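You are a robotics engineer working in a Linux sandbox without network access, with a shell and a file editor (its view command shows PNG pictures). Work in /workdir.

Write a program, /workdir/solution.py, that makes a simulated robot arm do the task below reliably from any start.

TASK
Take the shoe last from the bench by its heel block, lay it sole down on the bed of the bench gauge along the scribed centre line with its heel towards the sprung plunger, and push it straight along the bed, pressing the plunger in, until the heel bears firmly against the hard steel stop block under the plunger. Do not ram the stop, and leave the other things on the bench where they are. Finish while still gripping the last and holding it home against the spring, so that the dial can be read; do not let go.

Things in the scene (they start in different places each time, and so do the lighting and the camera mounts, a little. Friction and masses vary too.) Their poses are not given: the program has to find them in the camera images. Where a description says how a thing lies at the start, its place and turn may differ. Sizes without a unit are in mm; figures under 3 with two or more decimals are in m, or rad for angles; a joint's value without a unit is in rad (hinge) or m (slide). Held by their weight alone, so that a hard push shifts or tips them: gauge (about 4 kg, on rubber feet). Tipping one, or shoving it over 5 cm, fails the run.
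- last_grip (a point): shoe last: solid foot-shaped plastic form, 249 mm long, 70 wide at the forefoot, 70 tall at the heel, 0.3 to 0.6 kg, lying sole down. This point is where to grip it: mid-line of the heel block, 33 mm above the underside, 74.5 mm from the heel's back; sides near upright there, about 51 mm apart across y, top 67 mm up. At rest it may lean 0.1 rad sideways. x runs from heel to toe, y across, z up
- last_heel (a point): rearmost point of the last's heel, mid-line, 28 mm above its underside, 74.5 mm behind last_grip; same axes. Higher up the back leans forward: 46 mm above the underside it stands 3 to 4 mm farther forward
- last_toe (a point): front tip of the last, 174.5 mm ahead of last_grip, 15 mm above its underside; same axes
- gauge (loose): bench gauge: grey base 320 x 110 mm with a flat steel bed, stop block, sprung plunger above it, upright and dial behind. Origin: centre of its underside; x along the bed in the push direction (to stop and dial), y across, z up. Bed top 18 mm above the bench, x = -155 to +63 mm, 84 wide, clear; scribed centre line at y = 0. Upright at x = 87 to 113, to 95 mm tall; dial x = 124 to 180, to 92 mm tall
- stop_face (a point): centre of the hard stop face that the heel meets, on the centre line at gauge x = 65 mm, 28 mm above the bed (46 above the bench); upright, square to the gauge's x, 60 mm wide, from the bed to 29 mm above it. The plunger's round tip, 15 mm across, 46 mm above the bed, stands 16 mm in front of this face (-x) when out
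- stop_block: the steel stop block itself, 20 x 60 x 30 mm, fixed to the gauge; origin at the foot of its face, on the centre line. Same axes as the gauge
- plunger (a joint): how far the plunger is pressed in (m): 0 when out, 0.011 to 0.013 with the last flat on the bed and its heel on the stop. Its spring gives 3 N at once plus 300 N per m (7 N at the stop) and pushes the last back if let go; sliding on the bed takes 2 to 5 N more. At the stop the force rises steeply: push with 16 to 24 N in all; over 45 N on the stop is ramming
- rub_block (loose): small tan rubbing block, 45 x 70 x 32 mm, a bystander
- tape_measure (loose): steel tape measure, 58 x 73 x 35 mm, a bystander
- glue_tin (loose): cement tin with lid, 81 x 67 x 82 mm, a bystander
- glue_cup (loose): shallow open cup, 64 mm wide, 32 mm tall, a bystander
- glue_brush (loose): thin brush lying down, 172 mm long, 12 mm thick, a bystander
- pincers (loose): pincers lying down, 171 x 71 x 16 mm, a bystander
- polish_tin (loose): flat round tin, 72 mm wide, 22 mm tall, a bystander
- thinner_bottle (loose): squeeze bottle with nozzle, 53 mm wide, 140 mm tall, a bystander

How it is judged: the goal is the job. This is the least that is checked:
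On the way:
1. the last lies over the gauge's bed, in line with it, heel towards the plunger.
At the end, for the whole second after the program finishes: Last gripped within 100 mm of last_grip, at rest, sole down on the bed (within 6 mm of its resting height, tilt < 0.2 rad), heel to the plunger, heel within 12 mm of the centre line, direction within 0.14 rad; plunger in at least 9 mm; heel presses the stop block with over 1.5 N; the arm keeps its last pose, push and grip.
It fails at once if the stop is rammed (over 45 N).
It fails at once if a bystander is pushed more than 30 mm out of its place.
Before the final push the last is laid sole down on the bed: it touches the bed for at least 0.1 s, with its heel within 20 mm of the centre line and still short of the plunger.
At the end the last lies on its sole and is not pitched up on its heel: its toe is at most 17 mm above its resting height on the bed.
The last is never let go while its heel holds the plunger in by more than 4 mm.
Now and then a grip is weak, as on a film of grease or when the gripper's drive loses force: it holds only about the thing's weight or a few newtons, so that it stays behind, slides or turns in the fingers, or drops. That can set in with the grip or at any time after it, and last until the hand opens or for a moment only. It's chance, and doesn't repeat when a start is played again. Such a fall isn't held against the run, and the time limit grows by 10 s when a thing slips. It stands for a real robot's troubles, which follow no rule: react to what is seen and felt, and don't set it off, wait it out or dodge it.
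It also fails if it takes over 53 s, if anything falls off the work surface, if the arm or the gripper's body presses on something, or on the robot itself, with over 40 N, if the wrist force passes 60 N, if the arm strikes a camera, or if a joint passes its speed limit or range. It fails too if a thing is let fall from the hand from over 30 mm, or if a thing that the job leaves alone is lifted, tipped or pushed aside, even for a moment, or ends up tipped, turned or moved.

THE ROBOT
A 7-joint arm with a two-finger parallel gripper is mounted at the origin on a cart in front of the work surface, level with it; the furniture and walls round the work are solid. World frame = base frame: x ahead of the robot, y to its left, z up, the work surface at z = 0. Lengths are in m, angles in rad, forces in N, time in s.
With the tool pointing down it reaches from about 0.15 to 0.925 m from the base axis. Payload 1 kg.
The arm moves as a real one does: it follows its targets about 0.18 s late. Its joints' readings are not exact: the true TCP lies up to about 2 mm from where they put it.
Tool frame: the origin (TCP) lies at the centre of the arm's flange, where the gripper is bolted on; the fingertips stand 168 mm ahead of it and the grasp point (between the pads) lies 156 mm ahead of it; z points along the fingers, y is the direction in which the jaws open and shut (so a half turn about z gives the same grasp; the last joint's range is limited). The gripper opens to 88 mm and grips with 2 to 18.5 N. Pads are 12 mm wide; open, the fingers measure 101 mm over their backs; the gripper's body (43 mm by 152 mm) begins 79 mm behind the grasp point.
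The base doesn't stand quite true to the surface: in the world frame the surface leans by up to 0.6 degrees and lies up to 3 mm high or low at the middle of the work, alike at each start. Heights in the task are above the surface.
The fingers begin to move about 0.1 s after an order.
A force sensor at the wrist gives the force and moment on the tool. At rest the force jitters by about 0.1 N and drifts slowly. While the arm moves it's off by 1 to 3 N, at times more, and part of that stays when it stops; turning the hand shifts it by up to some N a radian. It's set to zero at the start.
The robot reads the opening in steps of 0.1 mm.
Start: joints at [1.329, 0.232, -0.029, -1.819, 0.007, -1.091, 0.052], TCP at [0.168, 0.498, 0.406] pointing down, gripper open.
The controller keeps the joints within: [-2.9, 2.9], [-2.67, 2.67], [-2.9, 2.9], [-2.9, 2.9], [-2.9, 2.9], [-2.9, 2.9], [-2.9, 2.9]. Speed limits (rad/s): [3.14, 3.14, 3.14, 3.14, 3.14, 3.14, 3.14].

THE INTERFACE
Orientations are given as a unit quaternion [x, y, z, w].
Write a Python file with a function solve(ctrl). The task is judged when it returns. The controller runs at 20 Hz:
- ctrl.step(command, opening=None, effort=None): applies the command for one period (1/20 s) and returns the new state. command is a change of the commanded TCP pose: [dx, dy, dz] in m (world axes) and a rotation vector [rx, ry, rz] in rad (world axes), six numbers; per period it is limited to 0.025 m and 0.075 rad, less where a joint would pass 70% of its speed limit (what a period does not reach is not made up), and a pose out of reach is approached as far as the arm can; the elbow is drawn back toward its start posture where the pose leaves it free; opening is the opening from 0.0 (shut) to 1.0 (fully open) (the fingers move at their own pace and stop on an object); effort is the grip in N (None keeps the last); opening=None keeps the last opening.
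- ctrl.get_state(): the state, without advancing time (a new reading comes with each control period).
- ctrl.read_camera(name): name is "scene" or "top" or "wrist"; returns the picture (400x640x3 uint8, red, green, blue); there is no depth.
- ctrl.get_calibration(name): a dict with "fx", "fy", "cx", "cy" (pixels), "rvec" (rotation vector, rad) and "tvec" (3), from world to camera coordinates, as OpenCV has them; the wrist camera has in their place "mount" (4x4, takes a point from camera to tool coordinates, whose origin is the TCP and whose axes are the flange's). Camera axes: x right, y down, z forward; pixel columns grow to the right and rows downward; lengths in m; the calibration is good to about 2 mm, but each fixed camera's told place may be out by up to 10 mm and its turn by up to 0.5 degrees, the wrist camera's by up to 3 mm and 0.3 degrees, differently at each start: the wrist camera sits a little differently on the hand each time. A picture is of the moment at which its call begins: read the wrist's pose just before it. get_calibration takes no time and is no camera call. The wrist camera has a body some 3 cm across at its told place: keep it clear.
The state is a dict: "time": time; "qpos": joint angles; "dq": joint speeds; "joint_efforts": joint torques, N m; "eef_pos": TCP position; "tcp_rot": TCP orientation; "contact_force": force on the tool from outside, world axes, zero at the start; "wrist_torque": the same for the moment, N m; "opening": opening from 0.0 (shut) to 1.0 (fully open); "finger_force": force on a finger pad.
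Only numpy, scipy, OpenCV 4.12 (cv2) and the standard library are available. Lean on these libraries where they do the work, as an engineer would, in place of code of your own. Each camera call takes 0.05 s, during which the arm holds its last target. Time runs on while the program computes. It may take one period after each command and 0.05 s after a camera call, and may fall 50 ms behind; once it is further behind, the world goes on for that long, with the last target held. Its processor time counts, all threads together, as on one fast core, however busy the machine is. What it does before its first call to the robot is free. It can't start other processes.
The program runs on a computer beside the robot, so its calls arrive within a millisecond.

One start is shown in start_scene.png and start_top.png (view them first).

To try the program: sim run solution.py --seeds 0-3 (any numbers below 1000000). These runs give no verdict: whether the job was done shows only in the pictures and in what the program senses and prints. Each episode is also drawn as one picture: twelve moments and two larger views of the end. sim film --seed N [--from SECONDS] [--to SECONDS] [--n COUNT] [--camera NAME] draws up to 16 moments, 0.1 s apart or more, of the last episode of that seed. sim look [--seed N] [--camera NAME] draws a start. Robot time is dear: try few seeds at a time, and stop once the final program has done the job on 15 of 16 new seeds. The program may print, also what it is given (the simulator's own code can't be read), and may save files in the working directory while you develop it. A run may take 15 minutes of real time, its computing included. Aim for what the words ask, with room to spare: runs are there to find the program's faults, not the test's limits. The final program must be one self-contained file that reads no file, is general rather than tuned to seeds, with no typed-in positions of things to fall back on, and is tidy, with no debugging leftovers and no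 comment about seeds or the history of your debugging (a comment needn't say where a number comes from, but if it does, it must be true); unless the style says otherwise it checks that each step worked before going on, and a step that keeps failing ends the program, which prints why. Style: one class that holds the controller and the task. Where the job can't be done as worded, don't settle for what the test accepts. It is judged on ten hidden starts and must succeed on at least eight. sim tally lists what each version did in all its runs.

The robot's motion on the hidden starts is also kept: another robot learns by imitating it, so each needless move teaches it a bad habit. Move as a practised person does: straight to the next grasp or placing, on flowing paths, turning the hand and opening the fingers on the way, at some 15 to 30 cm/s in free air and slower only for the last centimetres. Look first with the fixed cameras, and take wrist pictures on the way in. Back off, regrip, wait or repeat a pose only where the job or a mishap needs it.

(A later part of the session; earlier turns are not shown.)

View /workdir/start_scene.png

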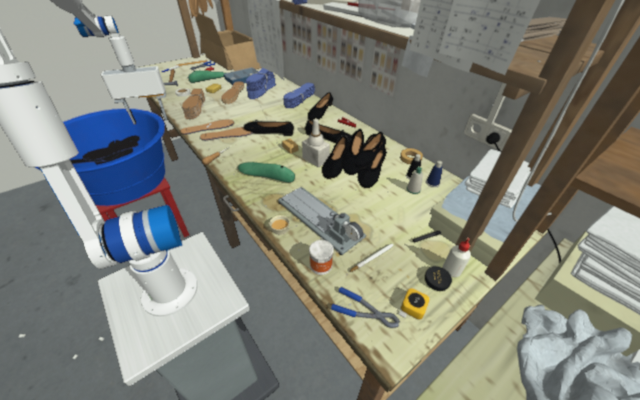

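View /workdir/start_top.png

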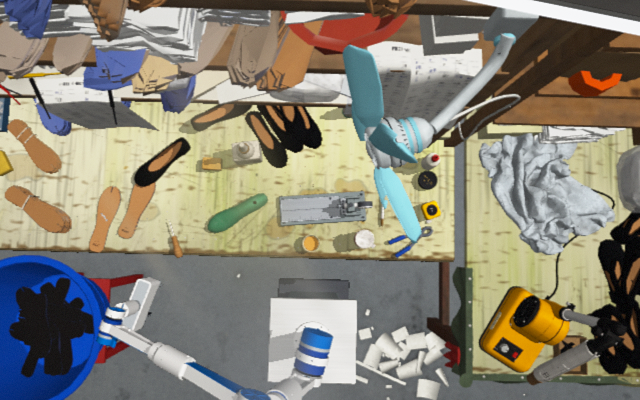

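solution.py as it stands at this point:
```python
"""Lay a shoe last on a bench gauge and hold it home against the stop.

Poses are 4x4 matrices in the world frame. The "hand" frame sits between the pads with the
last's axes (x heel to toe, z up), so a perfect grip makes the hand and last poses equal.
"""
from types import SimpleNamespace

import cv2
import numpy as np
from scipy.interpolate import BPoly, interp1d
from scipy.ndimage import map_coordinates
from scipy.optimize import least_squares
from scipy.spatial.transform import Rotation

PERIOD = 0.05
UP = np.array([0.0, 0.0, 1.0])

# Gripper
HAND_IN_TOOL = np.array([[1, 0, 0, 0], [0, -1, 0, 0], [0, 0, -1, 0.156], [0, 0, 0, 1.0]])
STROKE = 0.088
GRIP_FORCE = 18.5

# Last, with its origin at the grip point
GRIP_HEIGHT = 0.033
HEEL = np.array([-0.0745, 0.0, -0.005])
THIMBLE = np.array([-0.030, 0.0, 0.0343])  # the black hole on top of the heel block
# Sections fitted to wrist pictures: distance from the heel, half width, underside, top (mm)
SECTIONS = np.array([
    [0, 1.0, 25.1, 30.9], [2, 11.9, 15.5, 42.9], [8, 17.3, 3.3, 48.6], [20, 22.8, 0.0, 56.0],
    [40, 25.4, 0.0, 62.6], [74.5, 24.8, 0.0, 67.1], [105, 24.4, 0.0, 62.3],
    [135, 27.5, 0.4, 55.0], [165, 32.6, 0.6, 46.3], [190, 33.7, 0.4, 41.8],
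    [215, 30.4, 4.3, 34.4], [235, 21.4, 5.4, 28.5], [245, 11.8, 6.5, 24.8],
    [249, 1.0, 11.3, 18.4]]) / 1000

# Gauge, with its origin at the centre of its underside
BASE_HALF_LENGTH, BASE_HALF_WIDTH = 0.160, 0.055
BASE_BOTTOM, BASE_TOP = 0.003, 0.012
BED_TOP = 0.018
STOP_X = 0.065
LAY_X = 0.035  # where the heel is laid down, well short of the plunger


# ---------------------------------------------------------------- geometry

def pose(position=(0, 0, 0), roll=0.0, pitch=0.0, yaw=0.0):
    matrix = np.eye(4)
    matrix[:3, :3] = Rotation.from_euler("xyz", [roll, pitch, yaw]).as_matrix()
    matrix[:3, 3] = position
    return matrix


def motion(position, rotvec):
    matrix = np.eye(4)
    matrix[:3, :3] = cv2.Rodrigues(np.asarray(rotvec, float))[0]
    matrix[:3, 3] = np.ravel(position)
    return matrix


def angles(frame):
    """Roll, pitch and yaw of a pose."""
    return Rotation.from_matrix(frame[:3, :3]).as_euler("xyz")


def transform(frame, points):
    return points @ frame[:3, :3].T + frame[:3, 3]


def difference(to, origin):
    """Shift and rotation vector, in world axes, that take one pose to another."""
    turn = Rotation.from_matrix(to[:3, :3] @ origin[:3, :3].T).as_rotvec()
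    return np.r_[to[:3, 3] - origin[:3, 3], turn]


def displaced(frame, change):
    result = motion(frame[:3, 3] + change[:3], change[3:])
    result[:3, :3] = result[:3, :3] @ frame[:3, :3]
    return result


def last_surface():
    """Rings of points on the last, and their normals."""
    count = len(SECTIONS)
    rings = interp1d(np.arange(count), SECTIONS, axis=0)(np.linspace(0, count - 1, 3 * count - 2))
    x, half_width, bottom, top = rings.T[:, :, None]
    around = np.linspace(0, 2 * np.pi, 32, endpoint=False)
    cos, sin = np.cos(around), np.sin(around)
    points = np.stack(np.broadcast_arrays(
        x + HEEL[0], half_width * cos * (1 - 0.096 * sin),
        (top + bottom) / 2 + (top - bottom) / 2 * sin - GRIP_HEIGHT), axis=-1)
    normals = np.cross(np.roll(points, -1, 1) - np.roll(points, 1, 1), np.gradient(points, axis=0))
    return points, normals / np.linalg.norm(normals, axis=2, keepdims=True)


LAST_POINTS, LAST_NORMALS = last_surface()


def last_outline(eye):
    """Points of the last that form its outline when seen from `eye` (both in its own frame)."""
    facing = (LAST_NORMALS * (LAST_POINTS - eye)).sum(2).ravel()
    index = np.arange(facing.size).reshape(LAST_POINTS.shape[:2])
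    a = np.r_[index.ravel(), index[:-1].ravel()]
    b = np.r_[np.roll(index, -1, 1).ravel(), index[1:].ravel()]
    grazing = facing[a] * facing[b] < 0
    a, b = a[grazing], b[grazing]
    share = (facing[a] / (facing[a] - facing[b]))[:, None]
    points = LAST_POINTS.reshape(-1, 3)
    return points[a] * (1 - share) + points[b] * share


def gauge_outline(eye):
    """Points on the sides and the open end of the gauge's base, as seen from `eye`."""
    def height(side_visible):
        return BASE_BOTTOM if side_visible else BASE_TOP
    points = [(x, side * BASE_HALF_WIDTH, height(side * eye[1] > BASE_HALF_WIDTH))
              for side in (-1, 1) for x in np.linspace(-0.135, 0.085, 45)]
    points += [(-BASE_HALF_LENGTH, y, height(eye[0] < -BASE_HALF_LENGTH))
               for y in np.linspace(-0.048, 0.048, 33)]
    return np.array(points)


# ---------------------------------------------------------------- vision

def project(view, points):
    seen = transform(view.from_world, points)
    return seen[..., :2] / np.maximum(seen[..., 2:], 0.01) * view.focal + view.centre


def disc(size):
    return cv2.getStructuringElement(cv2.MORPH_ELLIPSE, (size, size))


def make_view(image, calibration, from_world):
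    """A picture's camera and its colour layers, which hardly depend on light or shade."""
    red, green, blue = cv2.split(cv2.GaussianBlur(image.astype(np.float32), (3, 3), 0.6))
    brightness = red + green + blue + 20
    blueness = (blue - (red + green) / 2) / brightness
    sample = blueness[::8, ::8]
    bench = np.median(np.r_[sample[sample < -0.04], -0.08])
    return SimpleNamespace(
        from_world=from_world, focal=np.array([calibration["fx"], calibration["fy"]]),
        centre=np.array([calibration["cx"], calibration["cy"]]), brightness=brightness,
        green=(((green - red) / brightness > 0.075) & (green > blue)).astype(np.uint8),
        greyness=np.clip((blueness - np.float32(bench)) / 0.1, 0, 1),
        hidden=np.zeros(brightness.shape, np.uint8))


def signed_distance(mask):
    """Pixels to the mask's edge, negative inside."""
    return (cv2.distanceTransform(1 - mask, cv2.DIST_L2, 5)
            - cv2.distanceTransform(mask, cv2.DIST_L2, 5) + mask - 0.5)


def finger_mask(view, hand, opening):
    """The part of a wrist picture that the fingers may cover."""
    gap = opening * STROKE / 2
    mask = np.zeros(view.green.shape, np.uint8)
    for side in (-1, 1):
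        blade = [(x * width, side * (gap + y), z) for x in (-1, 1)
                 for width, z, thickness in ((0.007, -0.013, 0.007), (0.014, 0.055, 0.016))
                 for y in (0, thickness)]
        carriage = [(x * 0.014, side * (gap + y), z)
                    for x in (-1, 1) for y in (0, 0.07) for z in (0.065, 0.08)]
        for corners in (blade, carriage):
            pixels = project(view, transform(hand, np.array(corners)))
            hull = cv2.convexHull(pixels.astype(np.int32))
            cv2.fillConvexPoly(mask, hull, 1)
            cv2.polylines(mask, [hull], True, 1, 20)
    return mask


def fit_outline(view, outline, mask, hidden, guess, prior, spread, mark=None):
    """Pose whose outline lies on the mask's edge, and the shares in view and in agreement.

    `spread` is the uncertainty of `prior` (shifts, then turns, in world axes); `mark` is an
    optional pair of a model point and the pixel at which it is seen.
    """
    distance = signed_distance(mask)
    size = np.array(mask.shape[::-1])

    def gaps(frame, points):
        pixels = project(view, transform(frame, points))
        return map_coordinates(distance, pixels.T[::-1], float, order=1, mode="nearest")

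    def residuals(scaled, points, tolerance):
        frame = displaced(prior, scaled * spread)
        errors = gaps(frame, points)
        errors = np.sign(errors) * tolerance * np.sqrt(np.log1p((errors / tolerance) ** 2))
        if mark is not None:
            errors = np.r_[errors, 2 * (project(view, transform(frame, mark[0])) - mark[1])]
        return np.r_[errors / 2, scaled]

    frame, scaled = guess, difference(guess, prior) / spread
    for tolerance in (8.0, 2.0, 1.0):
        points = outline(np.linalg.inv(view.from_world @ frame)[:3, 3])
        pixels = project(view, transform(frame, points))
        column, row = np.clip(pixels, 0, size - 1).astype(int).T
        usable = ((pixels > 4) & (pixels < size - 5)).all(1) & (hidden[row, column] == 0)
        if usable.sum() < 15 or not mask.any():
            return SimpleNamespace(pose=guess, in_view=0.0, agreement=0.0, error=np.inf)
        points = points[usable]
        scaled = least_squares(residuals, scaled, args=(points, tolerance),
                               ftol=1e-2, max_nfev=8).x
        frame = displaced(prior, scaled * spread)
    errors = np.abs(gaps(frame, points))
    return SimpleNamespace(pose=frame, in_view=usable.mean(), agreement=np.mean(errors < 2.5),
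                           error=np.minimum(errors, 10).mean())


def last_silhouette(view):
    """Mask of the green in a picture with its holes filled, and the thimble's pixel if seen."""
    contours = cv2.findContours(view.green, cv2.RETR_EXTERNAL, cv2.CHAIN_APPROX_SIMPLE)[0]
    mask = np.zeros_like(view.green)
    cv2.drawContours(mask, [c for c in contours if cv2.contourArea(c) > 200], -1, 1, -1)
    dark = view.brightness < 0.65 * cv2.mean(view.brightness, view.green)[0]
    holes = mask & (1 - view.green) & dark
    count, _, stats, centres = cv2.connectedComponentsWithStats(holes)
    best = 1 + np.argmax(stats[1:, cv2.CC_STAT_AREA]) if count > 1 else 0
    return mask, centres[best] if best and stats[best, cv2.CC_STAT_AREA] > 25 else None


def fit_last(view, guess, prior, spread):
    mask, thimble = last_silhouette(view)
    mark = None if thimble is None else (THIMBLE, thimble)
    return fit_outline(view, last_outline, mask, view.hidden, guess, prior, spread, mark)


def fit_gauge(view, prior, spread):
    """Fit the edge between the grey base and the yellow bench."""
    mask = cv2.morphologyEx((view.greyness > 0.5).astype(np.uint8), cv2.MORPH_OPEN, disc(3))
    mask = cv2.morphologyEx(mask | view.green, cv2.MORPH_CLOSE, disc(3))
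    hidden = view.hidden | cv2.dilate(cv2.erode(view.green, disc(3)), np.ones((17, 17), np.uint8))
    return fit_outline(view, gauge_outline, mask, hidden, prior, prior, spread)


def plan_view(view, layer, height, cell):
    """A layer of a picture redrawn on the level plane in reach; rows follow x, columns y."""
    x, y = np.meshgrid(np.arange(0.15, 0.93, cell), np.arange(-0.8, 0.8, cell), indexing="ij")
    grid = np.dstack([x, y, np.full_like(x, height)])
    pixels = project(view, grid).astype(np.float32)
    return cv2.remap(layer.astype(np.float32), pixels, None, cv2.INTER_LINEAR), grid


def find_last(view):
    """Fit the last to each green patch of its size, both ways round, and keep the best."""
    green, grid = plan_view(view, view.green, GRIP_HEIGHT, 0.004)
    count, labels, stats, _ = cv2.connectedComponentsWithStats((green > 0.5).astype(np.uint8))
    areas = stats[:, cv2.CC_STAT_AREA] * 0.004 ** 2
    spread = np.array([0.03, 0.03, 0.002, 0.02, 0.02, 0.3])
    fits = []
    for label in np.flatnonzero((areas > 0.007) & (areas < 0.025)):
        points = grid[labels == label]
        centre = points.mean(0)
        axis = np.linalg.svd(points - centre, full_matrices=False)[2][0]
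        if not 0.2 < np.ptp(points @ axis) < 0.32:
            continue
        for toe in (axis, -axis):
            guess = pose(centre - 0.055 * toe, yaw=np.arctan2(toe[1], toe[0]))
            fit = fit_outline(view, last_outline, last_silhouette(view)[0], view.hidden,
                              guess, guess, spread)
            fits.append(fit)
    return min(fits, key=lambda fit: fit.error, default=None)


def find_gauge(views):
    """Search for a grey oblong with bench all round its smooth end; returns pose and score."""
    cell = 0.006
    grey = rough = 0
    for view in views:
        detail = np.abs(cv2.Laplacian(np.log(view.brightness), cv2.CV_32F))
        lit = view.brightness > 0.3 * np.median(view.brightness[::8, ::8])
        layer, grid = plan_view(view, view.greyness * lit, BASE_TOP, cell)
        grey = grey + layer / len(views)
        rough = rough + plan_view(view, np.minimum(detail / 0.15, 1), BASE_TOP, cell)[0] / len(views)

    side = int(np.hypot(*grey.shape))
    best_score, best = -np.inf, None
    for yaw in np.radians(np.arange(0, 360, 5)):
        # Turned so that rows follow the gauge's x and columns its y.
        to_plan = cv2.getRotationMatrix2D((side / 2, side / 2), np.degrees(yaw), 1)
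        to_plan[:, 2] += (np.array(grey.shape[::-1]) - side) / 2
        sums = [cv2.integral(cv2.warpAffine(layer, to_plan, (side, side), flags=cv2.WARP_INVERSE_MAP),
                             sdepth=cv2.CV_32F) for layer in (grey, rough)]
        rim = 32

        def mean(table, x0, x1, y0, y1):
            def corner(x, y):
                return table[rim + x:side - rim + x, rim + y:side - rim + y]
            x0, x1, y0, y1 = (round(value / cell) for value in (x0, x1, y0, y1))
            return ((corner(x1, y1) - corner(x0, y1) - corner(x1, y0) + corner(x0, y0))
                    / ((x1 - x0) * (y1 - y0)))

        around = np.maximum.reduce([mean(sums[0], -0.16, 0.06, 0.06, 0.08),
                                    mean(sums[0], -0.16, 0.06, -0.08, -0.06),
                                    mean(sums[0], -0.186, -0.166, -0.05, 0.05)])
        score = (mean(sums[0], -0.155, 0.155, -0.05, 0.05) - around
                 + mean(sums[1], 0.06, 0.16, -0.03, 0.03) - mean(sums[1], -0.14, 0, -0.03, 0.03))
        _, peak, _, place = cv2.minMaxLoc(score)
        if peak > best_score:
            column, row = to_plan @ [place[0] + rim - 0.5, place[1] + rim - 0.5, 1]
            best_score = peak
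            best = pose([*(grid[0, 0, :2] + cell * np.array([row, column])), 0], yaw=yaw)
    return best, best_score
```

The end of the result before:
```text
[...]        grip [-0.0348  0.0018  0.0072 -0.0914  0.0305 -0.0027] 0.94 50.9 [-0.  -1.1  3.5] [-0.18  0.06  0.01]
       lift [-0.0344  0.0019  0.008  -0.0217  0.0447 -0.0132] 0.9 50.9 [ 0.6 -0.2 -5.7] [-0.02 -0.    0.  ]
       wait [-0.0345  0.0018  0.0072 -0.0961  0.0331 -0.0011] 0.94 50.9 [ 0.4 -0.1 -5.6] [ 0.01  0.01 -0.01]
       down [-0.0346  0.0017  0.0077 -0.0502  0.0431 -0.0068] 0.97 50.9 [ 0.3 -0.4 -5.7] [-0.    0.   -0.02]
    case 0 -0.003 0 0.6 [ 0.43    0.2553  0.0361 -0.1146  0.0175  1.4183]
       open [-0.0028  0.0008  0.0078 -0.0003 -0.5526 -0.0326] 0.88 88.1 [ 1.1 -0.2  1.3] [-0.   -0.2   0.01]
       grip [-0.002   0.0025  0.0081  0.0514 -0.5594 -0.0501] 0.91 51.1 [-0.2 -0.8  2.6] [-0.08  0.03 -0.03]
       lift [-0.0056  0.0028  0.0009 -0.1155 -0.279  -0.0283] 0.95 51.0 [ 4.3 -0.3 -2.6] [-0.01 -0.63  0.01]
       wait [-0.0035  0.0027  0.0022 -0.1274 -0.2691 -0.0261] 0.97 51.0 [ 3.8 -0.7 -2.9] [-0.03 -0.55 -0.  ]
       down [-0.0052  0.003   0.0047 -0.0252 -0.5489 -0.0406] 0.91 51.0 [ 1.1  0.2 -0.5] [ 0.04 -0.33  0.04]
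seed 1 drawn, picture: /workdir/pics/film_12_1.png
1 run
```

```bash
cd /workdir; python3 - <<'E'
s=open('solution.py').read()
s=s.replace('''last's axes (x heel to toe, z up), so a perfect grip makes the hand and last poses equal.''','''last's axes (x heel to toe, z up), so in a square grip the two frames are parallel.''')
s=s.replace('''PERIOD = 0.05
UP = np.array([0.0, 0.0, 1.0])
''','''PERIOD = 0.05
UP = np.array([0.0, 0.0, 1.0])
ATTEMPTS = 7

# Motion
SPEED = 0.25
ACCELERATION = 0.55
TOUCH_SPEED = 0.012
SLIDE_SPEED = 0.04
CARRY_CLEARANCE = 0.032
MAX_HAND_ROLL = 0.35

# Contact; the gains are metres per period for each newton of error
PUSH_FORCE, PUSH_GAIN = 20.0, 1.6e-4
BED_FORCE, BED_GAIN = 2.0, 3.5e-5
''')
s=s.replace('''GRIP_HEIGHT = 0.033
''','''GRIP_HEIGHT = 0.033
# The pads resist turning too little to carry the last level at its origin, so they take it
# at the front of the heel block, nearer its centre of mass.
GRIP_AHEAD = 0.028
''')
s=s.replace("LAY_X = 0.035  # where the heel is laid down, well short of the plunger","PLUNGER_X = 0.049\nLAY_X = 0.030  # where the heel is laid down")
s=s.replace("(shifts, then turns, in world axes)","(shifts, then turns, in its own axes)")
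s=s.replace('''        frame = displaced(prior, scaled * spread)
        errors = gaps(frame, points)
''','''        frame = prior @ motion(*np.split(scaled * spread, 2))
        errors = gaps(frame, points)
''').replace("        frame = displaced(prior, scaled * spread)\n    errors","        frame = prior @ motion(*np.split(scaled * spread, 2))\n    errors")
s=s.replace("def fit_outline(view, outline, mask, hidden, guess, prior, spread, mark=None):","def fit_outline(view, outline, mask, hidden, prior, spread, mark=None):")
s=s.replace("frame, scaled = guess, difference(guess, prior) / spread","frame, scaled = prior, np.zeros(6)").replace("SimpleNamespace(pose=guess,","SimpleNamespace(pose=prior,")
s=s.replace("mask, hidden, prior, prior, spread)","mask, hidden, prior, spread)")
a=s.index('def fit_last');b=s.index('def fit_gauge')
s=s[:a]+'''def fit_last(view, prior, shift, turn, height=None):
    """Fit the last near `prior`, give or take `shift` (or `height`, upwards) and `turn`.

    The outline says little about roll, so that is left free only when the thimble shows.
    """
    mask, thimble = last_silhouette(view)
    mark = None if thimble is None else (THIMBLE, thimble)
    spread = np.array([shift, shift, height or shift, turn if mark else turn / 20, turn, turn])
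    fit = fit_outline(view, last_outline, mask, view.hidden, prior, spread, mark)
    fit.marked = mark is not None
    fit.good = fit.agreement > 0.7 and fit.in_view > 0.2
    return fit


'''+s[b:]
a=s.index('def find_last');b=s.index('def find_gauge')
s=s[:a]+'''def find_last(view, rolls=(0.0,)):
    """Fit the last to each green patch of its size, both ways round; the best pose, or None."""
    green, grid = plan_view(view, view.green, GRIP_HEIGHT, 0.004)
    _, labels, stats, _ = cv2.connectedComponentsWithStats((green > 0.5).astype(np.uint8))
    areas = stats[:, cv2.CC_STAT_AREA] * 0.004 ** 2
    fits = []
    for label in np.flatnonzero((areas > 0.006) & (areas < 0.028)):
        points = grid[labels == label]
        centre = points.mean(0)
        axis = np.linalg.svd(points - centre, full_matrices=False)[2][0]
        if not 0.15 < np.ptp(points @ axis) < 0.34:
            continue
        for toe in (axis, -axis):
            for roll in rolls:
                guess = pose(centre - 0.055 * toe, roll, yaw=np.arctan2(toe[1], toe[0]))
                fits.append(fit_last(view, guess, 0.03, 0.3, height=0.005))
    best = min((fit for fit in fits if fit.good), key=lambda fit: fit.error, default=None)
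    return best and best.pose


'''+s[b:]
s+='''

# ---------------------------------------------------------------- the task

class LastGauging:
    """The controller and the task. A step that goes wrong raises RuntimeError."""

    def __init__(self, ctrl):
        self.ctrl = ctrl
        self.state = ctrl.get_state()
        self.wrist_calibration = ctrl.get_calibration("wrist")
        self.target = self.hand  # the commanded hand pose
        self.last = self.gauge = None  # estimated poses
        self.in_hand = self.as_gripped = None  # the last in the hand frame, now and when taken
        self.grip_width = 0.0
        self.force_zero = np.zeros(3)
        self.view = None  # the latest wrist picture

    def run(self):
        try:
            self.survey()
            first_sight = self.last
            for attempt in range(ATTEMPTS):
                try:
                    self.reach_for_last()
                    if attempt == 0:  # the top camera is out by as much for the gauge
                        self.gauge[:2, 3] += self.last[:2, 3] - first_sight[:2, 3]
                    self.grip()
                    self.check_upright()
                    if not self.is_lined_up():
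                        self.carry_to_bed()
                    self.lay_down()
                    self.push_home()
                    return
                except RuntimeError as mishap:
                    self.report(f"{mishap}; taking the last afresh")
                    self.relocate_last(self.let_go())
            raise RuntimeError(f"no success in {ATTEMPTS} attempts")
        except RuntimeError as failure:
            self.report(f"giving up: {failure}")

    def report(self, message):
        print(f"{self.state['time']:.1f} s: {message}")

    # ------------------------------------------------------------ sensing

    @property
    def hand(self):
        turn = Rotation.from_quat(self.state["tcp_rot"]).as_rotvec()
        return motion(self.state["eef_pos"], turn) @ HAND_IN_TOOL

    @property
    def force(self):
        return self.state["contact_force"] - self.force_zero

    @property
    def width(self):
        return self.state["opening"] * STROKE

    @property
    def heel(self):
        """The heel's place in the gauge frame."""
        return transform(np.linalg.inv(self.gauge) @ self.last, HEEL)

    def fixed_view(self, name):
        calibration = self.ctrl.get_calibration(name)
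        from_world = motion(calibration["tvec"], calibration["rvec"])
        return make_view(self.ctrl.read_camera(name), calibration, from_world)

    def wrist_view(self):
        self.state = self.ctrl.get_state()
        image = self.ctrl.read_camera("wrist")
        camera = self.hand @ np.linalg.inv(HAND_IN_TOOL) @ self.wrist_calibration["mount"]
        self.view = make_view(image, self.wrist_calibration, np.linalg.inv(camera))
        self.view.hidden = finger_mask(self.view, self.hand, self.state["opening"])
        return self.view

    def survey(self):
        """Find the last and the gauge with the fixed cameras."""
        for _ in range(3):
            top, scene = self.fixed_view("top"), self.fixed_view("scene")
            self.last = find_last(top)
            if self.last is None:
                self.last = find_last(scene)
            rough, score = find_gauge([top, scene])
            fit = fit_gauge(top, rough, np.array([0.02, 0.02, 0.001, 0.001, 0.001, 0.1]))
            self.gauge = fit.pose
            if self.last is not None and score > 0.6 and fit.agreement > 0.6:
                self.last = pose([*self.last[:2, 3], GRIP_HEIGHT], yaw=angles(self.last)[2])
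                return
        raise RuntimeError("the fixed cameras do not show both the last and the gauge")

    def watch_lying_last(self):
        fit = fit_last(self.wrist_view(), self.last, 0.015, 0.08, height=0.002)
        if fit.good:
            self.last = fit.pose

    def watch_held_last(self):
        """Follow the last in the fingers, and raise if it has slipped."""
        fit = fit_last(self.wrist_view(), self.hand @ self.in_hand, 0.006, 0.1)
        if not fit.good:
            raise RuntimeError("the last is not where the fingers held it")
        self.last = fit.pose
        self.in_hand = np.linalg.inv(self.hand) @ fit.pose

    def watch_gauge(self):
        fit = fit_gauge(self.view, self.gauge, np.array([0.004, 0.006, 0.001, 0.002, 0.002, 0.02]))
        if fit.agreement > 0.7 and fit.in_view > 0.2:
            self.gauge = pose([*fit.pose[:2, 3], 0], yaw=angles(fit.pose)[2])

    def check_grip(self):
        slip = difference(self.in_hand, self.as_gripped)
        if self.state["finger_force"] < GRIP_FORCE / 2 or self.width < self.grip_width - 0.005:
            raise RuntimeError("the grip has given way")
        if np.linalg.norm(slip[:3]) > 0.01 or np.linalg.norm(slip[4:]) > 0.2:
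            raise RuntimeError("the last has slipped in the fingers")

    def check_free(self):
        if np.linalg.norm(self.force) > 15:
            raise RuntimeError("the hand has met something")

    def is_lined_up(self):
        """Whether the last already lies on the centre line, ready to be pushed."""
        x, y, z = self.heel
        direction = angles(np.linalg.inv(self.gauge) @ self.last @ pose(yaw=np.pi))[2]
        return (0.01 < x < PLUNGER_X - 0.005 and abs(y) < 0.004 and abs(direction) < 0.04
                and abs(z - BED_TOP - GRIP_HEIGHT - HEEL[2]) < 0.008)

    # ------------------------------------------------------------ moving

    def step(self, target=None, **gripper):
        """One period towards a hand pose, cut to what the controller takes in one command."""
        tool = self.target @ np.linalg.inv(HAND_IN_TOOL)
        change = np.zeros(6)
        if target is not None:
            change = difference(target @ np.linalg.inv(HAND_IN_TOOL), tool)
            change /= max(1, np.linalg.norm(change[:3]) / 0.0245, np.linalg.norm(change[3:]) / 0.07)
        self.target = displaced(tool, change) @ HAND_IN_TOOL
        self.state = self.ctrl.step(change, **gripper)

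    def shift(self, offset):
        self.step(pose(offset) @ self.target)

    def travel(self, route, speed=SPEED, turning=(0.0, 0.7), each_step=None, look=None, study=None):
        """Follow a Bezier curve whose goal may be revised on the way.

        `route()` gives the inner control points and the goal pose. The hand turns over the
        stretch `turning`. `look` takes a picture every third period; `study` runs a period later.
        """
        start, done, pace, count = self.target, 0.0, 0.0, 0
        while True:
            inner, goal = route()
            controls = np.array([start[:3, 3], *inner, goal[:3, 3]])
            curve = BPoly(controls[:, None], [0, 1])(np.linspace(0, 1, 80))
            arc = np.r_[0, np.cumsum(np.linalg.norm(np.diff(curve, axis=0), axis=1) + 1e-9)]
            turn = difference(goal, start)[3:]
            length = max(arc[-1], 0.35 * np.linalg.norm(turn) / np.ptp(turning) * speed / SPEED)

            def along(share):
                place = [np.interp(share * arc[-1], arc, column) for column in curve.T]
                turned = np.clip((share - turning[0]) / np.ptp(turning), 0, 1)
                turned = turned * turned * (3 - 2 * turned)
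                return displaced(start, np.r_[place - start[:3, 3], turned * turn])

            lag = difference(along(done), self.target)
            if done >= 1 and np.linalg.norm(lag[:3]) < 0.002 and np.linalg.norm(lag[3:]) < 0.02:
                return
            # The periods before and after a picture make up for the one that it takes.
            span = PERIOD * (1.5 if look and count % 3 != 1 else 1)
            braking = np.sqrt(TOUCH_SPEED ** 2 + 1.4 * ACCELERATION * length * (1 - done))
            pace = min(speed, pace + ACCELERATION * span, braking)
            done = min(1.0, done + pace * span / length)
            self.step(displaced(along(done), -0.6 * lag))
            if each_step:
                each_step()
            if look and count % 3 == 2:
                look()
            elif study and count % 3 == 0 and count:
                study()
            count += 1

    def move_to(self, goal, speed=SPEED, **options):
        self.travel(lambda: ([], goal), speed, turning=(0.0, 1.0), **options)

    def catch_up(self, tolerance):
        """Let the arm close in on its target; tells whether it did."""
        for _ in range(12):
            if np.linalg.norm(difference(self.target, self.hand)[:3]) < tolerance:
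                return True
            self.step()
        return False

    def touch_down(self, depth):
        """Feel downwards until the last's weight is off the hand; tells whether it is."""
        floor = self.target[2, 3] - depth
        while self.force[2] < BED_FORCE / 2:
            if self.target[2, 3] < floor:
                return False
            self.shift(-UP * TOUCH_SPEED * PERIOD)
        return True

    # ------------------------------------------------------------ steps of the task

    def grasp_pose(self):
        roll, pitch, yaw = angles(self.last)
        place = transform(self.last, np.array([GRIP_AHEAD, 0, -0.002]))
        return pose(place, np.clip(roll, -MAX_HAND_ROLL, MAX_HAND_ROLL), pitch, yaw)

    def reach_for_last(self):
        start = self.target[:3, 3]
        offset = np.linalg.inv(self.grasp_pose()) @ self.target
        astride = (np.abs(offset[:3, 3]) < [0.05, 0.009, 0.07]).all() and abs(angles(offset)[2]) < 0.15

        def route():
            goal = self.grasp_pose()
            if astride:
                return [], goal
            above = goal[:3, 3] + 0.13 * goal[:3, 2]
            lead = start + np.clip(offset[2, 3] / 0.2 - 0.3, 0, 0.75) * (above - start)
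            lead[2] = max(lead[2], above[2], start[2] - 0.02)
            return [lead, above], goal

        self.travel(route, each_step=self.check_free, look=self.watch_lying_last)
        if not self.catch_up(0.004):
            self.target = self.hand
            raise RuntimeError("the hand did not get to the last")

    def grip(self):
        """Close the fingers, and see how the last sits between them."""
        unloaded = []
        for _ in range(20):
            width = self.width
            self.step(opening=0.0, effort=GRIP_FORCE)
            if self.width > 0.075:
                unloaded.append(self.state["contact_force"])
            elif abs(width - self.width) < 0.0003:
                break
        if unloaded:
            self.force_zero = np.mean(unloaded, axis=0)
        self.grip_width = self.width
        self.in_hand = np.linalg.inv(self.hand) @ self.last
        if not 0.04 < self.width < 0.075:
            raise RuntimeError("the fingers did not close on the heel block")
        self.watch_held_last()
        self.as_gripped = self.in_hand
        self.check_grip()

    def check_upright(self):
        """Turn a last that has rolled over back as far as the hand can, for a new grip."""
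        twist = angles(self.in_hand)[0]
        if abs(twist) < 0.2:
            return
        _, pitch, yaw = angles(self.target)
        start = self.target[:3, 3]
        goal = pose(start + 0.012 * UP, np.clip(-twist, -MAX_HAND_ROLL, MAX_HAND_ROLL), pitch, yaw)
        self.travel(lambda: ([start + 0.025 * UP], goal), turning=(0.15, 1.0))
        self.catch_up(0.004)
        raise RuntimeError("the last lay rolled over and has been turned back")

    def lay_pose(self):
        """The level hand pose that holds the last just above its place on the bed."""
        level = pose(self.in_hand[:3, 3], yaw=angles(self.in_hand)[2])
        place = pose([LAY_X + HEEL[0], 0, BED_TOP + GRIP_HEIGHT + 0.005], yaw=np.pi)
        return self.gauge @ place @ np.linalg.inv(level)

    def carry_to_bed(self):
        start = self.target[:3, 3]
        distance = np.linalg.norm(self.lay_pose()[:3, 3] - start)
        height = self.lay_pose()[2, 3] + min(CARRY_CLEARANCE, 0.01 + distance / 4)

        def route():
            goal = self.lay_pose()
            rise, fall = np.r_[start[:2], height], np.r_[goal[:2, 3], height]
            run_in = fall - self.gauge[:3, 0] * distance / 6
            return [rise, rise, run_in, fall], goal

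        def feel():
            self.check_grip()
            self.check_free()

        self.travel(route, 0.22, turning=(0.08, 0.8), each_step=feel,
                    look=self.watch_held_last, study=self.watch_gauge)

    def lay_down(self):
        """Settle the sole on the bed."""
        self.catch_up(0.004)
        self.force_zero = np.r_[self.state["contact_force"][:2], self.force_zero[2]]
        if not self.touch_down(0.015):
            raise RuntimeError("the sole did not meet the bed")
        self.watch_held_last()
        self.check_grip()
        if abs(self.heel[1]) > 0.008 or self.heel[0] > PLUNGER_X - 0.003:
            raise RuntimeError("the last came down out of place")

    def slide(self, advance):
        """One period along the centre line, with the sole resting lightly on the bed."""
        along, across = self.gauge[:3, 0], self.gauge[:3, 1]
        self.last = self.hand @ self.in_hand
        lift = np.clip(BED_GAIN * (self.force[2] - BED_FORCE), -0.0004, 0.0008)
        drift = -0.1 * (self.last[:3, 3] - self.gauge[:3, 3]) @ across
        self.shift(advance * along + (drift + BED_GAIN * self.force @ across) * across + lift * UP)

    def push_home(self):
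        """Slide the last in against the plunger until it bears steadily on the stop."""
        steady, advance = 0, 0.0
        for count in range(120):
            push = -self.force @ self.gauge[:3, 0]
            advance = min(PUSH_GAIN * (PUSH_FORCE - push), SLIDE_SPEED * PERIOD, advance + 0.0005)
            self.slide(advance)
            if count % 4 == 3:
                self.watch_held_last()
            self.check_grip()
            settled = abs(push - PUSH_FORCE) < 1 and abs(self.force[2] - BED_FORCE) < 2
            steady = steady + 1 if settled else 0
            if steady >= 5:
                return self.check_home()
        raise RuntimeError("the push did not come up to force")

    def check_home(self):
        self.watch_held_last()
        self.check_grip()
        x, y, _ = self.heel
        roll, pitch, yaw = angles(np.linalg.inv(self.gauge @ pose(yaw=np.pi)) @ self.last)
        if abs(x - STOP_X) > 0.012 or abs(y) > 0.009 or abs(yaw) > 0.1:
            raise RuntimeError("the last has stopped out of place")
        if abs(roll) > 0.18 or abs(pitch) > 0.09:
            raise RuntimeError("the last is not flat on the bed")
        self.report(f"home: pushing with {-self.force @ self.gauge[:3, 0]:.1f} N, "
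                    f"heel {1000 * abs(y):.1f} mm off the centre line")

    # ------------------------------------------------------------ recovery

    def track_loose_last(self):
        """Fit a last that may have moved a good way in the fingers; tells whether it was seen."""
        fit = fit_last(self.wrist_view(), self.hand @ self.in_hand, 0.02, 0.3)
        if fit.good:
            self.last = fit.pose
            self.in_hand = np.linalg.inv(self.hand) @ fit.pose
        return fit.good

    def is_on_plunger(self):
        x, y, _ = self.heel
        return x > PLUNGER_X - 0.008 and abs(y) < 0.03

    def draw_back(self):
        """Slide the last back until its heel is clear of the plunger."""
        for count in range(70):
            self.slide(-SLIDE_SPEED * PERIOD)
            if count % 3 == 2 and self.track_loose_last() and not self.is_on_plunger():
                self.catch_up(0.004)
                return
        raise RuntimeError("the last cannot be drawn off the plunger")

    def set_down(self):
        """Lower a last that still hangs in the fingers on to whatever is under it."""
        rear = transform(self.last, LAST_POINTS[LAST_POINTS[..., 0] < GRIP_AHEAD])
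        x, y, z = transform(np.linalg.inv(self.gauge), rear).T
        over_gauge = (np.abs(x) < BASE_HALF_LENGTH + 0.005) & (np.abs(y) < BASE_HALF_WIDTH + 0.005)
        gap = np.min(z - BED_TOP * over_gauge)
        lowest = self.target[2, 3] - 0.022
        if gap > 0.01:
            self.move_to(pose(-UP * min(gap - 0.006, lowest)) @ self.target, 0.12)
            self.catch_up(0.004)
        self.touch_down(min(0.012, self.target[2, 3] - 0.02))

    def let_go(self):
        """Make the last safe and open the hand; tells whether the last was put down in view."""
        in_view = False
        if self.in_hand is not None:
            if self.is_on_plunger() and self.width > 0.03:
                self.draw_back()
            self.catch_up(0.004)
            in_view = self.width > 0.03 and self.track_loose_last()
            if in_view:
                self.set_down()
                in_view = self.track_loose_last()
        self.in_hand = None
        for _ in range(20):
            self.step(opening=1.0)
            if self.width > STROKE - 0.004:
                break
        return in_view

    def relocate_last(self, put_down):
        """Find the last again: from here if it is plain to see, or else from higher up."""
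        fit = fit_last(self.wrist_view(), self.last, 0.02, 0.3)
        if fit.good and (fit.marked or put_down and abs(angles(fit.pose)[0]) < 0.25):
            self.last = fit.pose
            return
        for height in (0.19, 0.28):
            start = self.target[:3, 3]
            over = transform(self.last, np.array([0.08, 0, 0]))
            goal = pose([*over[:2], height], yaw=angles(self.target)[2])
            self.travel(lambda: ([np.r_[start[:2], height]], goal))
            self.catch_up(0.01)
            found = find_last(self.wrist_view(), rolls=np.radians([0, 60, -60, 110, -110, 180]))
            if found is not None:
                self.last = found
                return
        raise RuntimeError("the last is nowhere to be seen")


def solve(ctrl):
    cv2.setNumThreads(1)
    LastGauging(ctrl).run()
'''
open('solution.py','w').write(s)
E
cat > dev/wrap.py <<'E'
# development wrapper: runs solution.py with logging
exec(open('/workdir/solution.py').read())
import pickle,time
np.set_printoptions(precision=3,suppress=True,linewidth=170)
f6=lambda p:np.r_[p[:3,3]*1e3,angles(p)]
HOOK=None
class Dbg(LastGauging):
    def __init__(s,c):super().__init__(c);s.log=[];s.shots=[];s.ph=''
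    def step(s,target=None,**k):
        if HOOK:k=HOOK(s,k)
        super().step(target,**k);s.log.append((s.ph,s.target,s.state,s.last,s.in_hand,None if s.gauge is None else s.gauge.copy(),s.force_zero))
    def wrist_view(s):
        rc=s.ctrl.read_camera
        class P:
            def __getattr__(_,n):return getattr(c,n)
            def read_camera(_,n):
                im=rc(n);s.shots.append([s.ph,s.state,im,len(s.log)]);return im
        c=s.ctrl;s.ctrl=P();v=super().wrist_view();s.ctrl=c;return v
def mk(n):
    f=getattr(LastGauging,n)
    def g(s,*a,**k):
        s.ph=n
        try:return f(s,*a,**k)
        finally:
            if s.last is not None and n not in QUIET:
                G=np.linalg.inv(s.gauge@pose(yaw=np.pi))
                print(f"  {s.state['time']:5.2f} {n:14s} heel",(s.heel*1e3).round(1),'rpy',angles(G@s.last),'ih',None if s.in_hand is None else f6(s.in_hand).round(2),'F',(s.gauge[:3,:3].T@s.force).round(1),'w',round(s.width*1e3,1))
    setattr(Dbg,n,g)
QUIET=('survey','check_upright')
for n in 'survey reach_for_last grip check_upright carry_to_bed lay_down push_home draw_back set_down let_go relocate_last'.split():mk(n)
def solve(ctrl):
    cv2.setNumThreads(1);d=Dbg(ctrl);tag='%d'%(abs(ctrl.get_calibration('top')['tvec'][0]*1e7)%1e5);print('  log',tag)
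    try:d.run()
    finally:pickle.dump(dict(log=d.log,shots=d.shots,wrist_cal=d.wrist_calibration),open('/workdir/data/run_%s.pkl'%tag,'wb'))
E
sim run dev/wrap.py --seeds 0-2
```

```text
seed 0: ran (13.33 s, 0.13 s of it while the program computed)
  peaks (forces smoothed over 0.04 s; joint_speed as a share of its limit): {'wrist_N': 19.75, 'joint_speed': 0.35}
  printed:
      log 66744
       2.57 reach_for_last heel [-302.3  -49.7   34. ] rpy [-0.12   0.013  0.327] ih None F [ 0.4 -1.9 -0.1] w 88.1
       2.97 grip           heel [-308.5  -42.3   35.6] rpy [-0.12   0.02   0.333] ih [-27.68  -1.99   2.61   0.     0.     0.01] F [-0.3  0.1  1.3] w 50.9
       5.07 carry_to_bed   heel [17.9 -5.2 71.5] rpy [-0.001  0.033 -0.016] ih [-27.95  -1.89   4.05   0.     0.03   0.01] F [ 0.8  1.6 -5.4] w 50.9
       5.97 lay_down       heel [ 28.9 -21.2  55.4] rpy [-0.009  0.049 -0.204] ih [-27.81   3.35  10.89  -0.01   0.05  -0.19] F [-0.4 -0.1  2.8] w 53.8
    6.0 s: the last came down out of place; taking the last afresh
       6.02 set_down       heel [ 27.4 -20.4  58.9] rpy [-0.008  0.069 -0.2  ] ih [-26.22   3.27  13.13  -0.01   0.07  -0.18] F [-0.9  0.2  4.6] w 53.7
       6.47 let_go         heel [ 27.5 -19.5  59.6] rpy [-0.01   0.074 -0.195] ih None F [-0.4 -0.2  0.4] w 86.1
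       6.47 relocate_last  heel [ 28.1 -31.4  50.1] rpy [-0.012  0.009 -0.241] ih None F [-0.4 -0.2  0.4] w 86.1
       7.82 reach_for_last heel [ 28.6 -27.6  49. ] rpy [-0.164  0.002 -0.215] ih None F [-0.6  0.5 -0.2] w 88.1
       8.22 grip           heel [ 28.8 -26.9  53.1] rpy [-0.164  0.025 -0.213] ih [-28.02  -1.84   4.1   -0.01   0.02   0.01] F [ 0.5  0.2 -1.7] w 51.0
       9.22 carry_to_bed   heel [29.5 -1.7 58.9] rpy [-0.017  0.057 -0.007] ih [-29.13   0.64   6.48  -0.01   0.06  -0.06] F [ 0.6 -1.1 -5. ] w 50.3
       9.47 lay_down       heel [32.6 -6.4 54.6] rpy [-0.02   0.037 -0.066] ih [-32.47   3.13   6.14  -0.02   0.04  -0.13] F [ 0.2 -0.1  1.7] w 51.0
    11.9 s: home: pushing with 19.5 N, heel 5.3 mm off the centre line
      11.92 push_home      heel [61.9 -5.3 53.6] rpy [-0.015  0.031 -0.06 ] ih [-31.04   3.05   6.44  -0.02   0.05  -0.14] F [-19.5  -1.    3.1] w 51.1
seed 1: ran (13.37 s, 0.12 s of it while the program computed)
  peaks (forces smoothed over 0.04 s; joint_speed as a share of its limit): {'wrist_N': 20.43, 'joint_speed': 0.37}
  printed:
      log 53830
       2.62 reach_for_last heel [-262.1  -72.8   32.1] rpy [-0.119  0.016 -0.433] ih None F [-0.6  0.5  0.4] w 88.1
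       3.02 grip           heel [-280.7  -72.8   34.4] rpy [-0.119  0.024 -0.433] ih [-27.54   1.34   3.3    0.     0.01   0.  ] F [ 0.1 -0.3  3.6] w 50.9
       4.97 carry_to_bed   heel [11.  -4.1 75.7] rpy [-0.     0.048 -0.015] ih [-29.     1.38   4.9    0.     0.05  -0.  ] F [ 0.1  0.8 -5.7] w 50.9
       5.83 lay_down       heel [35.2  2.4 52.5] rpy [-0.001  0.032  0.012] ih [-34.77   0.87   8.87   0.     0.03   0.01] F [-1.  -0.4  1.2] w 51.0
       6.33 push_home      heel [39.4  1.8 52.3] rpy [-0.002  0.029  0.008] ih [-34.98   1.03  10.02   0.     0.03   0.01] F [-4.1  0.   6.5] w 51.0
    6.3 s: the last has slipped in the fingers; taking the last afresh
       6.97 set_down       heel [45.2  1.2 51.9] rpy [-0.002  0.026  0.009] ih [-35.28   0.95   9.91   0.     0.03   0.01] F [-3.7 -0.   6.3] w 51.0
       7.42 let_go         heel [45.4  1.  51.1] rpy [-0.001  0.023  0.009] ih None F [-0.3 -0.3 -0.2] w 85.3
       7.42 relocate_last  heel [45.7 -4.2 53.2] rpy [-0.003  0.039 -0.014] ih None F [-0.3 -0.3 -0.2] w 85.3
       7.92 reach_for_last heel [44.8 -4.5 54.3] rpy [-0.003  0.046 -0.014] ih None F [-0.1 -0.4  0. ] w 88.1
       8.32 grip           heel [43.7 -9.2 58.3] rpy [-0.004  0.072 -0.031] ih [-27.17   1.71   3.81   0.     0.02  -0.  ] F [-0.2  0.1 -0.7] w 50.2
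       8.82 carry_to_bed   heel [37.  -6.3 66.2] rpy [ 0.002  0.069 -0.016] ih [-27.58   1.74   4.59   0.     0.05  -0.01] F [ 0.1  0.2 -5.6] w 50.2
       9.12 lay_down       heel [30.1 -0.2 57.6] rpy [ 0.     0.066 -0.003] ih [-27.37   1.8    4.82   0.     0.07  -0.01] F [-0.5 -1.8  2.4] w 50.2
    12.0 s: home: pushing with 19.5 N, heel 0.1 mm off the centre line
      12.03 push_home      heel [64.8  0.1 55.7] rpy [0.003 0.055 0.004] ih [-27.47   2.1    4.55  -0.     0.08  -0.02] F [-19.5  -0.1   3.1] w 50.2
seed 2: stopped at 26.46 s: the program stopped with an error, or used up its computing time (26.46 s, 0.06 s of it while the program computed)
  peaks (forces smoothed over 0.04 s; joint_speed as a share of its limit): {'wrist_N': 20.9, 'joint_speed': 0.35}
  printed:
    Traceback (most recent call last):
      File "/workdir/dev/wrap.py", line 34, in solve
        finally:pickle.dump(dict(log=d.log,shots=d.shots,wrist_cal=d.wrist_calibration),open('/workdir/data/run_%s.pkl'%tag,'wb'))
                ~~~~~~~~~~~^^^^^^^^^^^^^^^^^^^^^^^^^^^^^^^^^^^^^^^^^^^^^^^^^^^^^^^^^^^^^^^^^^^^^^^^^^^^^^^^^^^^^^^^^^^^^^^^^^^^^^^
    OSError: [Errno 27] File too large
      log 17713
       2.51 reach_for_last heel [-386.5 -181.7   30.5] rpy [-0.126  0.003 -0.53 ] ih None F [ 0.2 -0.  -0.1] w 88.1
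       2.91 grip           heel [-395.3 -169.2   32.1] rpy [-0.126  0.008 -0.525] ih [-28.18  -1.29   2.89  -0.    -0.     0.01] F [-0.3 -0.5  2. ] w 51.0
       5.46 carry_to_bed   heel [14.9 -5.7 70.1] rpy [-0.001  0.031  0.001] ih [-27.02  -1.37   4.79   0.     0.03   0.  ] F [ 0.4  0.  -5.8] w 51.0
       6.31 lay_down       heel [ 29.2 -14.7  53.5] rpy [-0.009  0.046 -0.146] ih [-26.54   2.67   9.3   -0.01   0.05  -0.14] F [0.1 1.3 1.9] w 52.7
    6.3 s: the last came down out of place; taking the last afresh
       6.96 set_down       heel [ 29.7 -14.   54.6] rpy [-0.01   0.055 -0.142] ih [-26.88   2.66  10.04  -0.     0.06  -0.14] F [-1.4 -0.8  9.4] w 52.7
       7.41 let_go         heel [ 29.6 -14.2  55. ] rpy [-0.01   0.056 -0.143] ih None F [0.1 0.5 0. ] w 85.8
       7.41 relocate_last  heel [ 28.6 -23.7  50.8] rpy [-0.012  0.027 -0.18 ] ih None F [0.1 0.5 0. ] w 85.8
       8.76 reach_for_last heel [ 29.9 -20.3  45.9] rpy [-0.168 -0.002 -0.153] ih None F [-0.2  0.8 -0.7] w 88.1
       9.16 grip           heel [ 30.4 -19.7  50.8] rpy [-0.168  0.025 -0.152] ih [-28.69  -1.41   4.38  -0.01   0.02   0.01] F [ 0.2  0.4 -1.1] w 51.0
       9.46 carry_to_bed   heel [ 18.  -44.2  49.9] rpy [-0.173  0.028 -0.419] ih [-22.7    3.94   4.57  -0.02   0.06  -0.25] F [ 0.  -0.3 -4.3] w 56.4
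    9.5 s: the last has slipped in the fingers; taking the last afresh
      10.51 set_down       heel [ 13.5 -48.3  59.2] rpy [-0.169  0.081 -0.468] ih [-19.84   4.61   6.48  -0.03   0.12  -0.31] F [ 0.  -1.5  2.6] w 55.9
      10.91 let_go         heel [ 15.8 -41.   52.3] rpy [-0.166  0.046 -0.42 ] ih None F [0.1 0.1 0. ] w 86.5
      10.91 relocate_last  heel [ 14.4 -43.5  48.9] rpy [-0.166  0.015 -0.43 ] ih None F [0.1 0.1 0. ] w 86.5
      12.31 reach_for_last heel [ 16.2 -43.7  46.9] rpy [-0.124  0.008 -0.431] ih None F [ 0.1  0.3 -0.1] w 88.1
      12.71 grip           heel [ 16.4 -42.   49.5] rpy [-0.124  0.017 -0.428] ih [-28.53  -1.32   3.1    0.     0.01   0.  ] F [0.2 0.2 1.2] w 50.9
      14.11 carry_to_bed   heel [29.6 -1.3 56.3] rpy [-0.001  0.043 -0.004] ih [-31.97   2.18   6.77  -0.     0.04  -0.1 ] F [-0.4  0.5 -5.3] w 50.6
      15.01 lay_down       heel [ 42.7 -19.3  53.5] rpy [-0.012  0.047 -0.162] ih [-44.66  12.    12.53  -0.01   0.05  -0.26] F [-0.2 -0.5  3.3] w 56.4
    15.0 s: the last has slipped in the fingers; taking the last afresh
      15.81 draw_back      heel [ 35.9 -15.5  50.3] rpy [-0.018  0.023 -0.156] ih [-46.85  12.2   11.16  -0.01   0.02  -0.25] F [ 1.8 -1.   5.3] w 56.3
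      15.81 set_down       heel [ 30.5 -13.8  48.5] rpy [-0.019  0.012 -0.151] ih [-47.29  12.    10.26  -0.02   0.01  -0.25] F [ 1.8 -1.   5.3] w 56.3
      16.26 let_go         heel [ 30.1 -13.8  47.9] rpy [-0.021  0.008 -0.152] ih None F [ 0.1 -0.3 -0.4] w 86.6
      16.26 relocate_last  heel [ 28.7 -16.   49.5] rpy [-0.024  0.019 -0.162] ih None F [ 0.1 -0.3 -0.4] w 86.6
      17.71 reach_for_last heel [ 29.6 -14.2  46.8] rpy [-0.115  0.004 -0.146] ih None F [ 0.6 -0.5 -0.3] w 88.1
      18.11 grip           heel [ 30.1 -11.8  50.3] rpy [-0.115  0.022 -0.138] ih [-28.61  -1.56   3.45   0.     0.01   0.01] F [0.  0.2 1. ] w 50.9
      18.41 carry_to_bed   heel [  8.  -50.4  47.6] rpy [-0.118  0.011 -0.579] ih [-19.17   6.51   3.75  -0.01   0.05  -0.43] F [-0.  -1.  -4.7] w 59.8
    18.4 s: the last has slipped in the fingers; taking the last afresh
      19.66 set_down       heel [  8.6 -49.1  64.5] rpy [-0.11   0.107 -0.558] ih [-18.64   6.8    8.99  -0.01   0.14  -0.44] F [-0.1 -0.7  1.9] w 59.2
      20.01 let_go         heel [ 11.6 -42.8  54.5] rpy [-0.107  0.059 -0.5  ] ih None F [ 0.1  0.1 -0.3] w 85.0
      20.01 relocate_last  heel [ 12.2 -42.8  51.7] rpy [-0.106  0.038 -0.491] ih None F [ 0.1  0.1 -0.3] w 85.0
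      21.41 reach_for_last heel [ 11.9 -44.3  46.6] rpy [-0.137  0.005 -0.492] ih None F [ 0.4  0.1 -0.4] w 88.1
      21.81 grip           heel [ 11.4 -42.6  49.9] rpy [-0.137  0.019 -0.491] ih [-26.99  -1.39   3.32  -0.     0.01   0.01] F [-0.2 -0.1  1.2] w 51.0
      23.21 carry_to_bed   heel [31.3 -1.5 58.8] rpy [-0.004  0.061 -0.007] ih [-31.15   0.12  10.09  -0.     0.06  -0.04] F [-0.5  0.4 -5.3] w 50.1
      23.46 lay_down       heel [29.2  0.9 57.9] rpy [-0.007  0.071 -0.002] ih [-29.91   0.14   9.93  -0.     0.07  -0.04] F [-0.2 -2.1  3.6] w 50.1
    26.4 s: home: pushing with 20.2 N, heel 0.7 mm off the centre line
      26.41 push_home      heel [60.8 -0.7 58.9] rpy [-0.002  0.077  0.005] ih [-28.41   0.73  11.31  -0.01   0.1   -0.05] F [-20.2  -2.2   3.5] w 50.1
seed 0 drawn, picture: /workdir/pics/film_15_0.png
seed 1 drawn, picture: /workdir/pics/film_15_1.png
seed 2 drawn, picture: /workdir/pics/film_15_2.png
3 run
```

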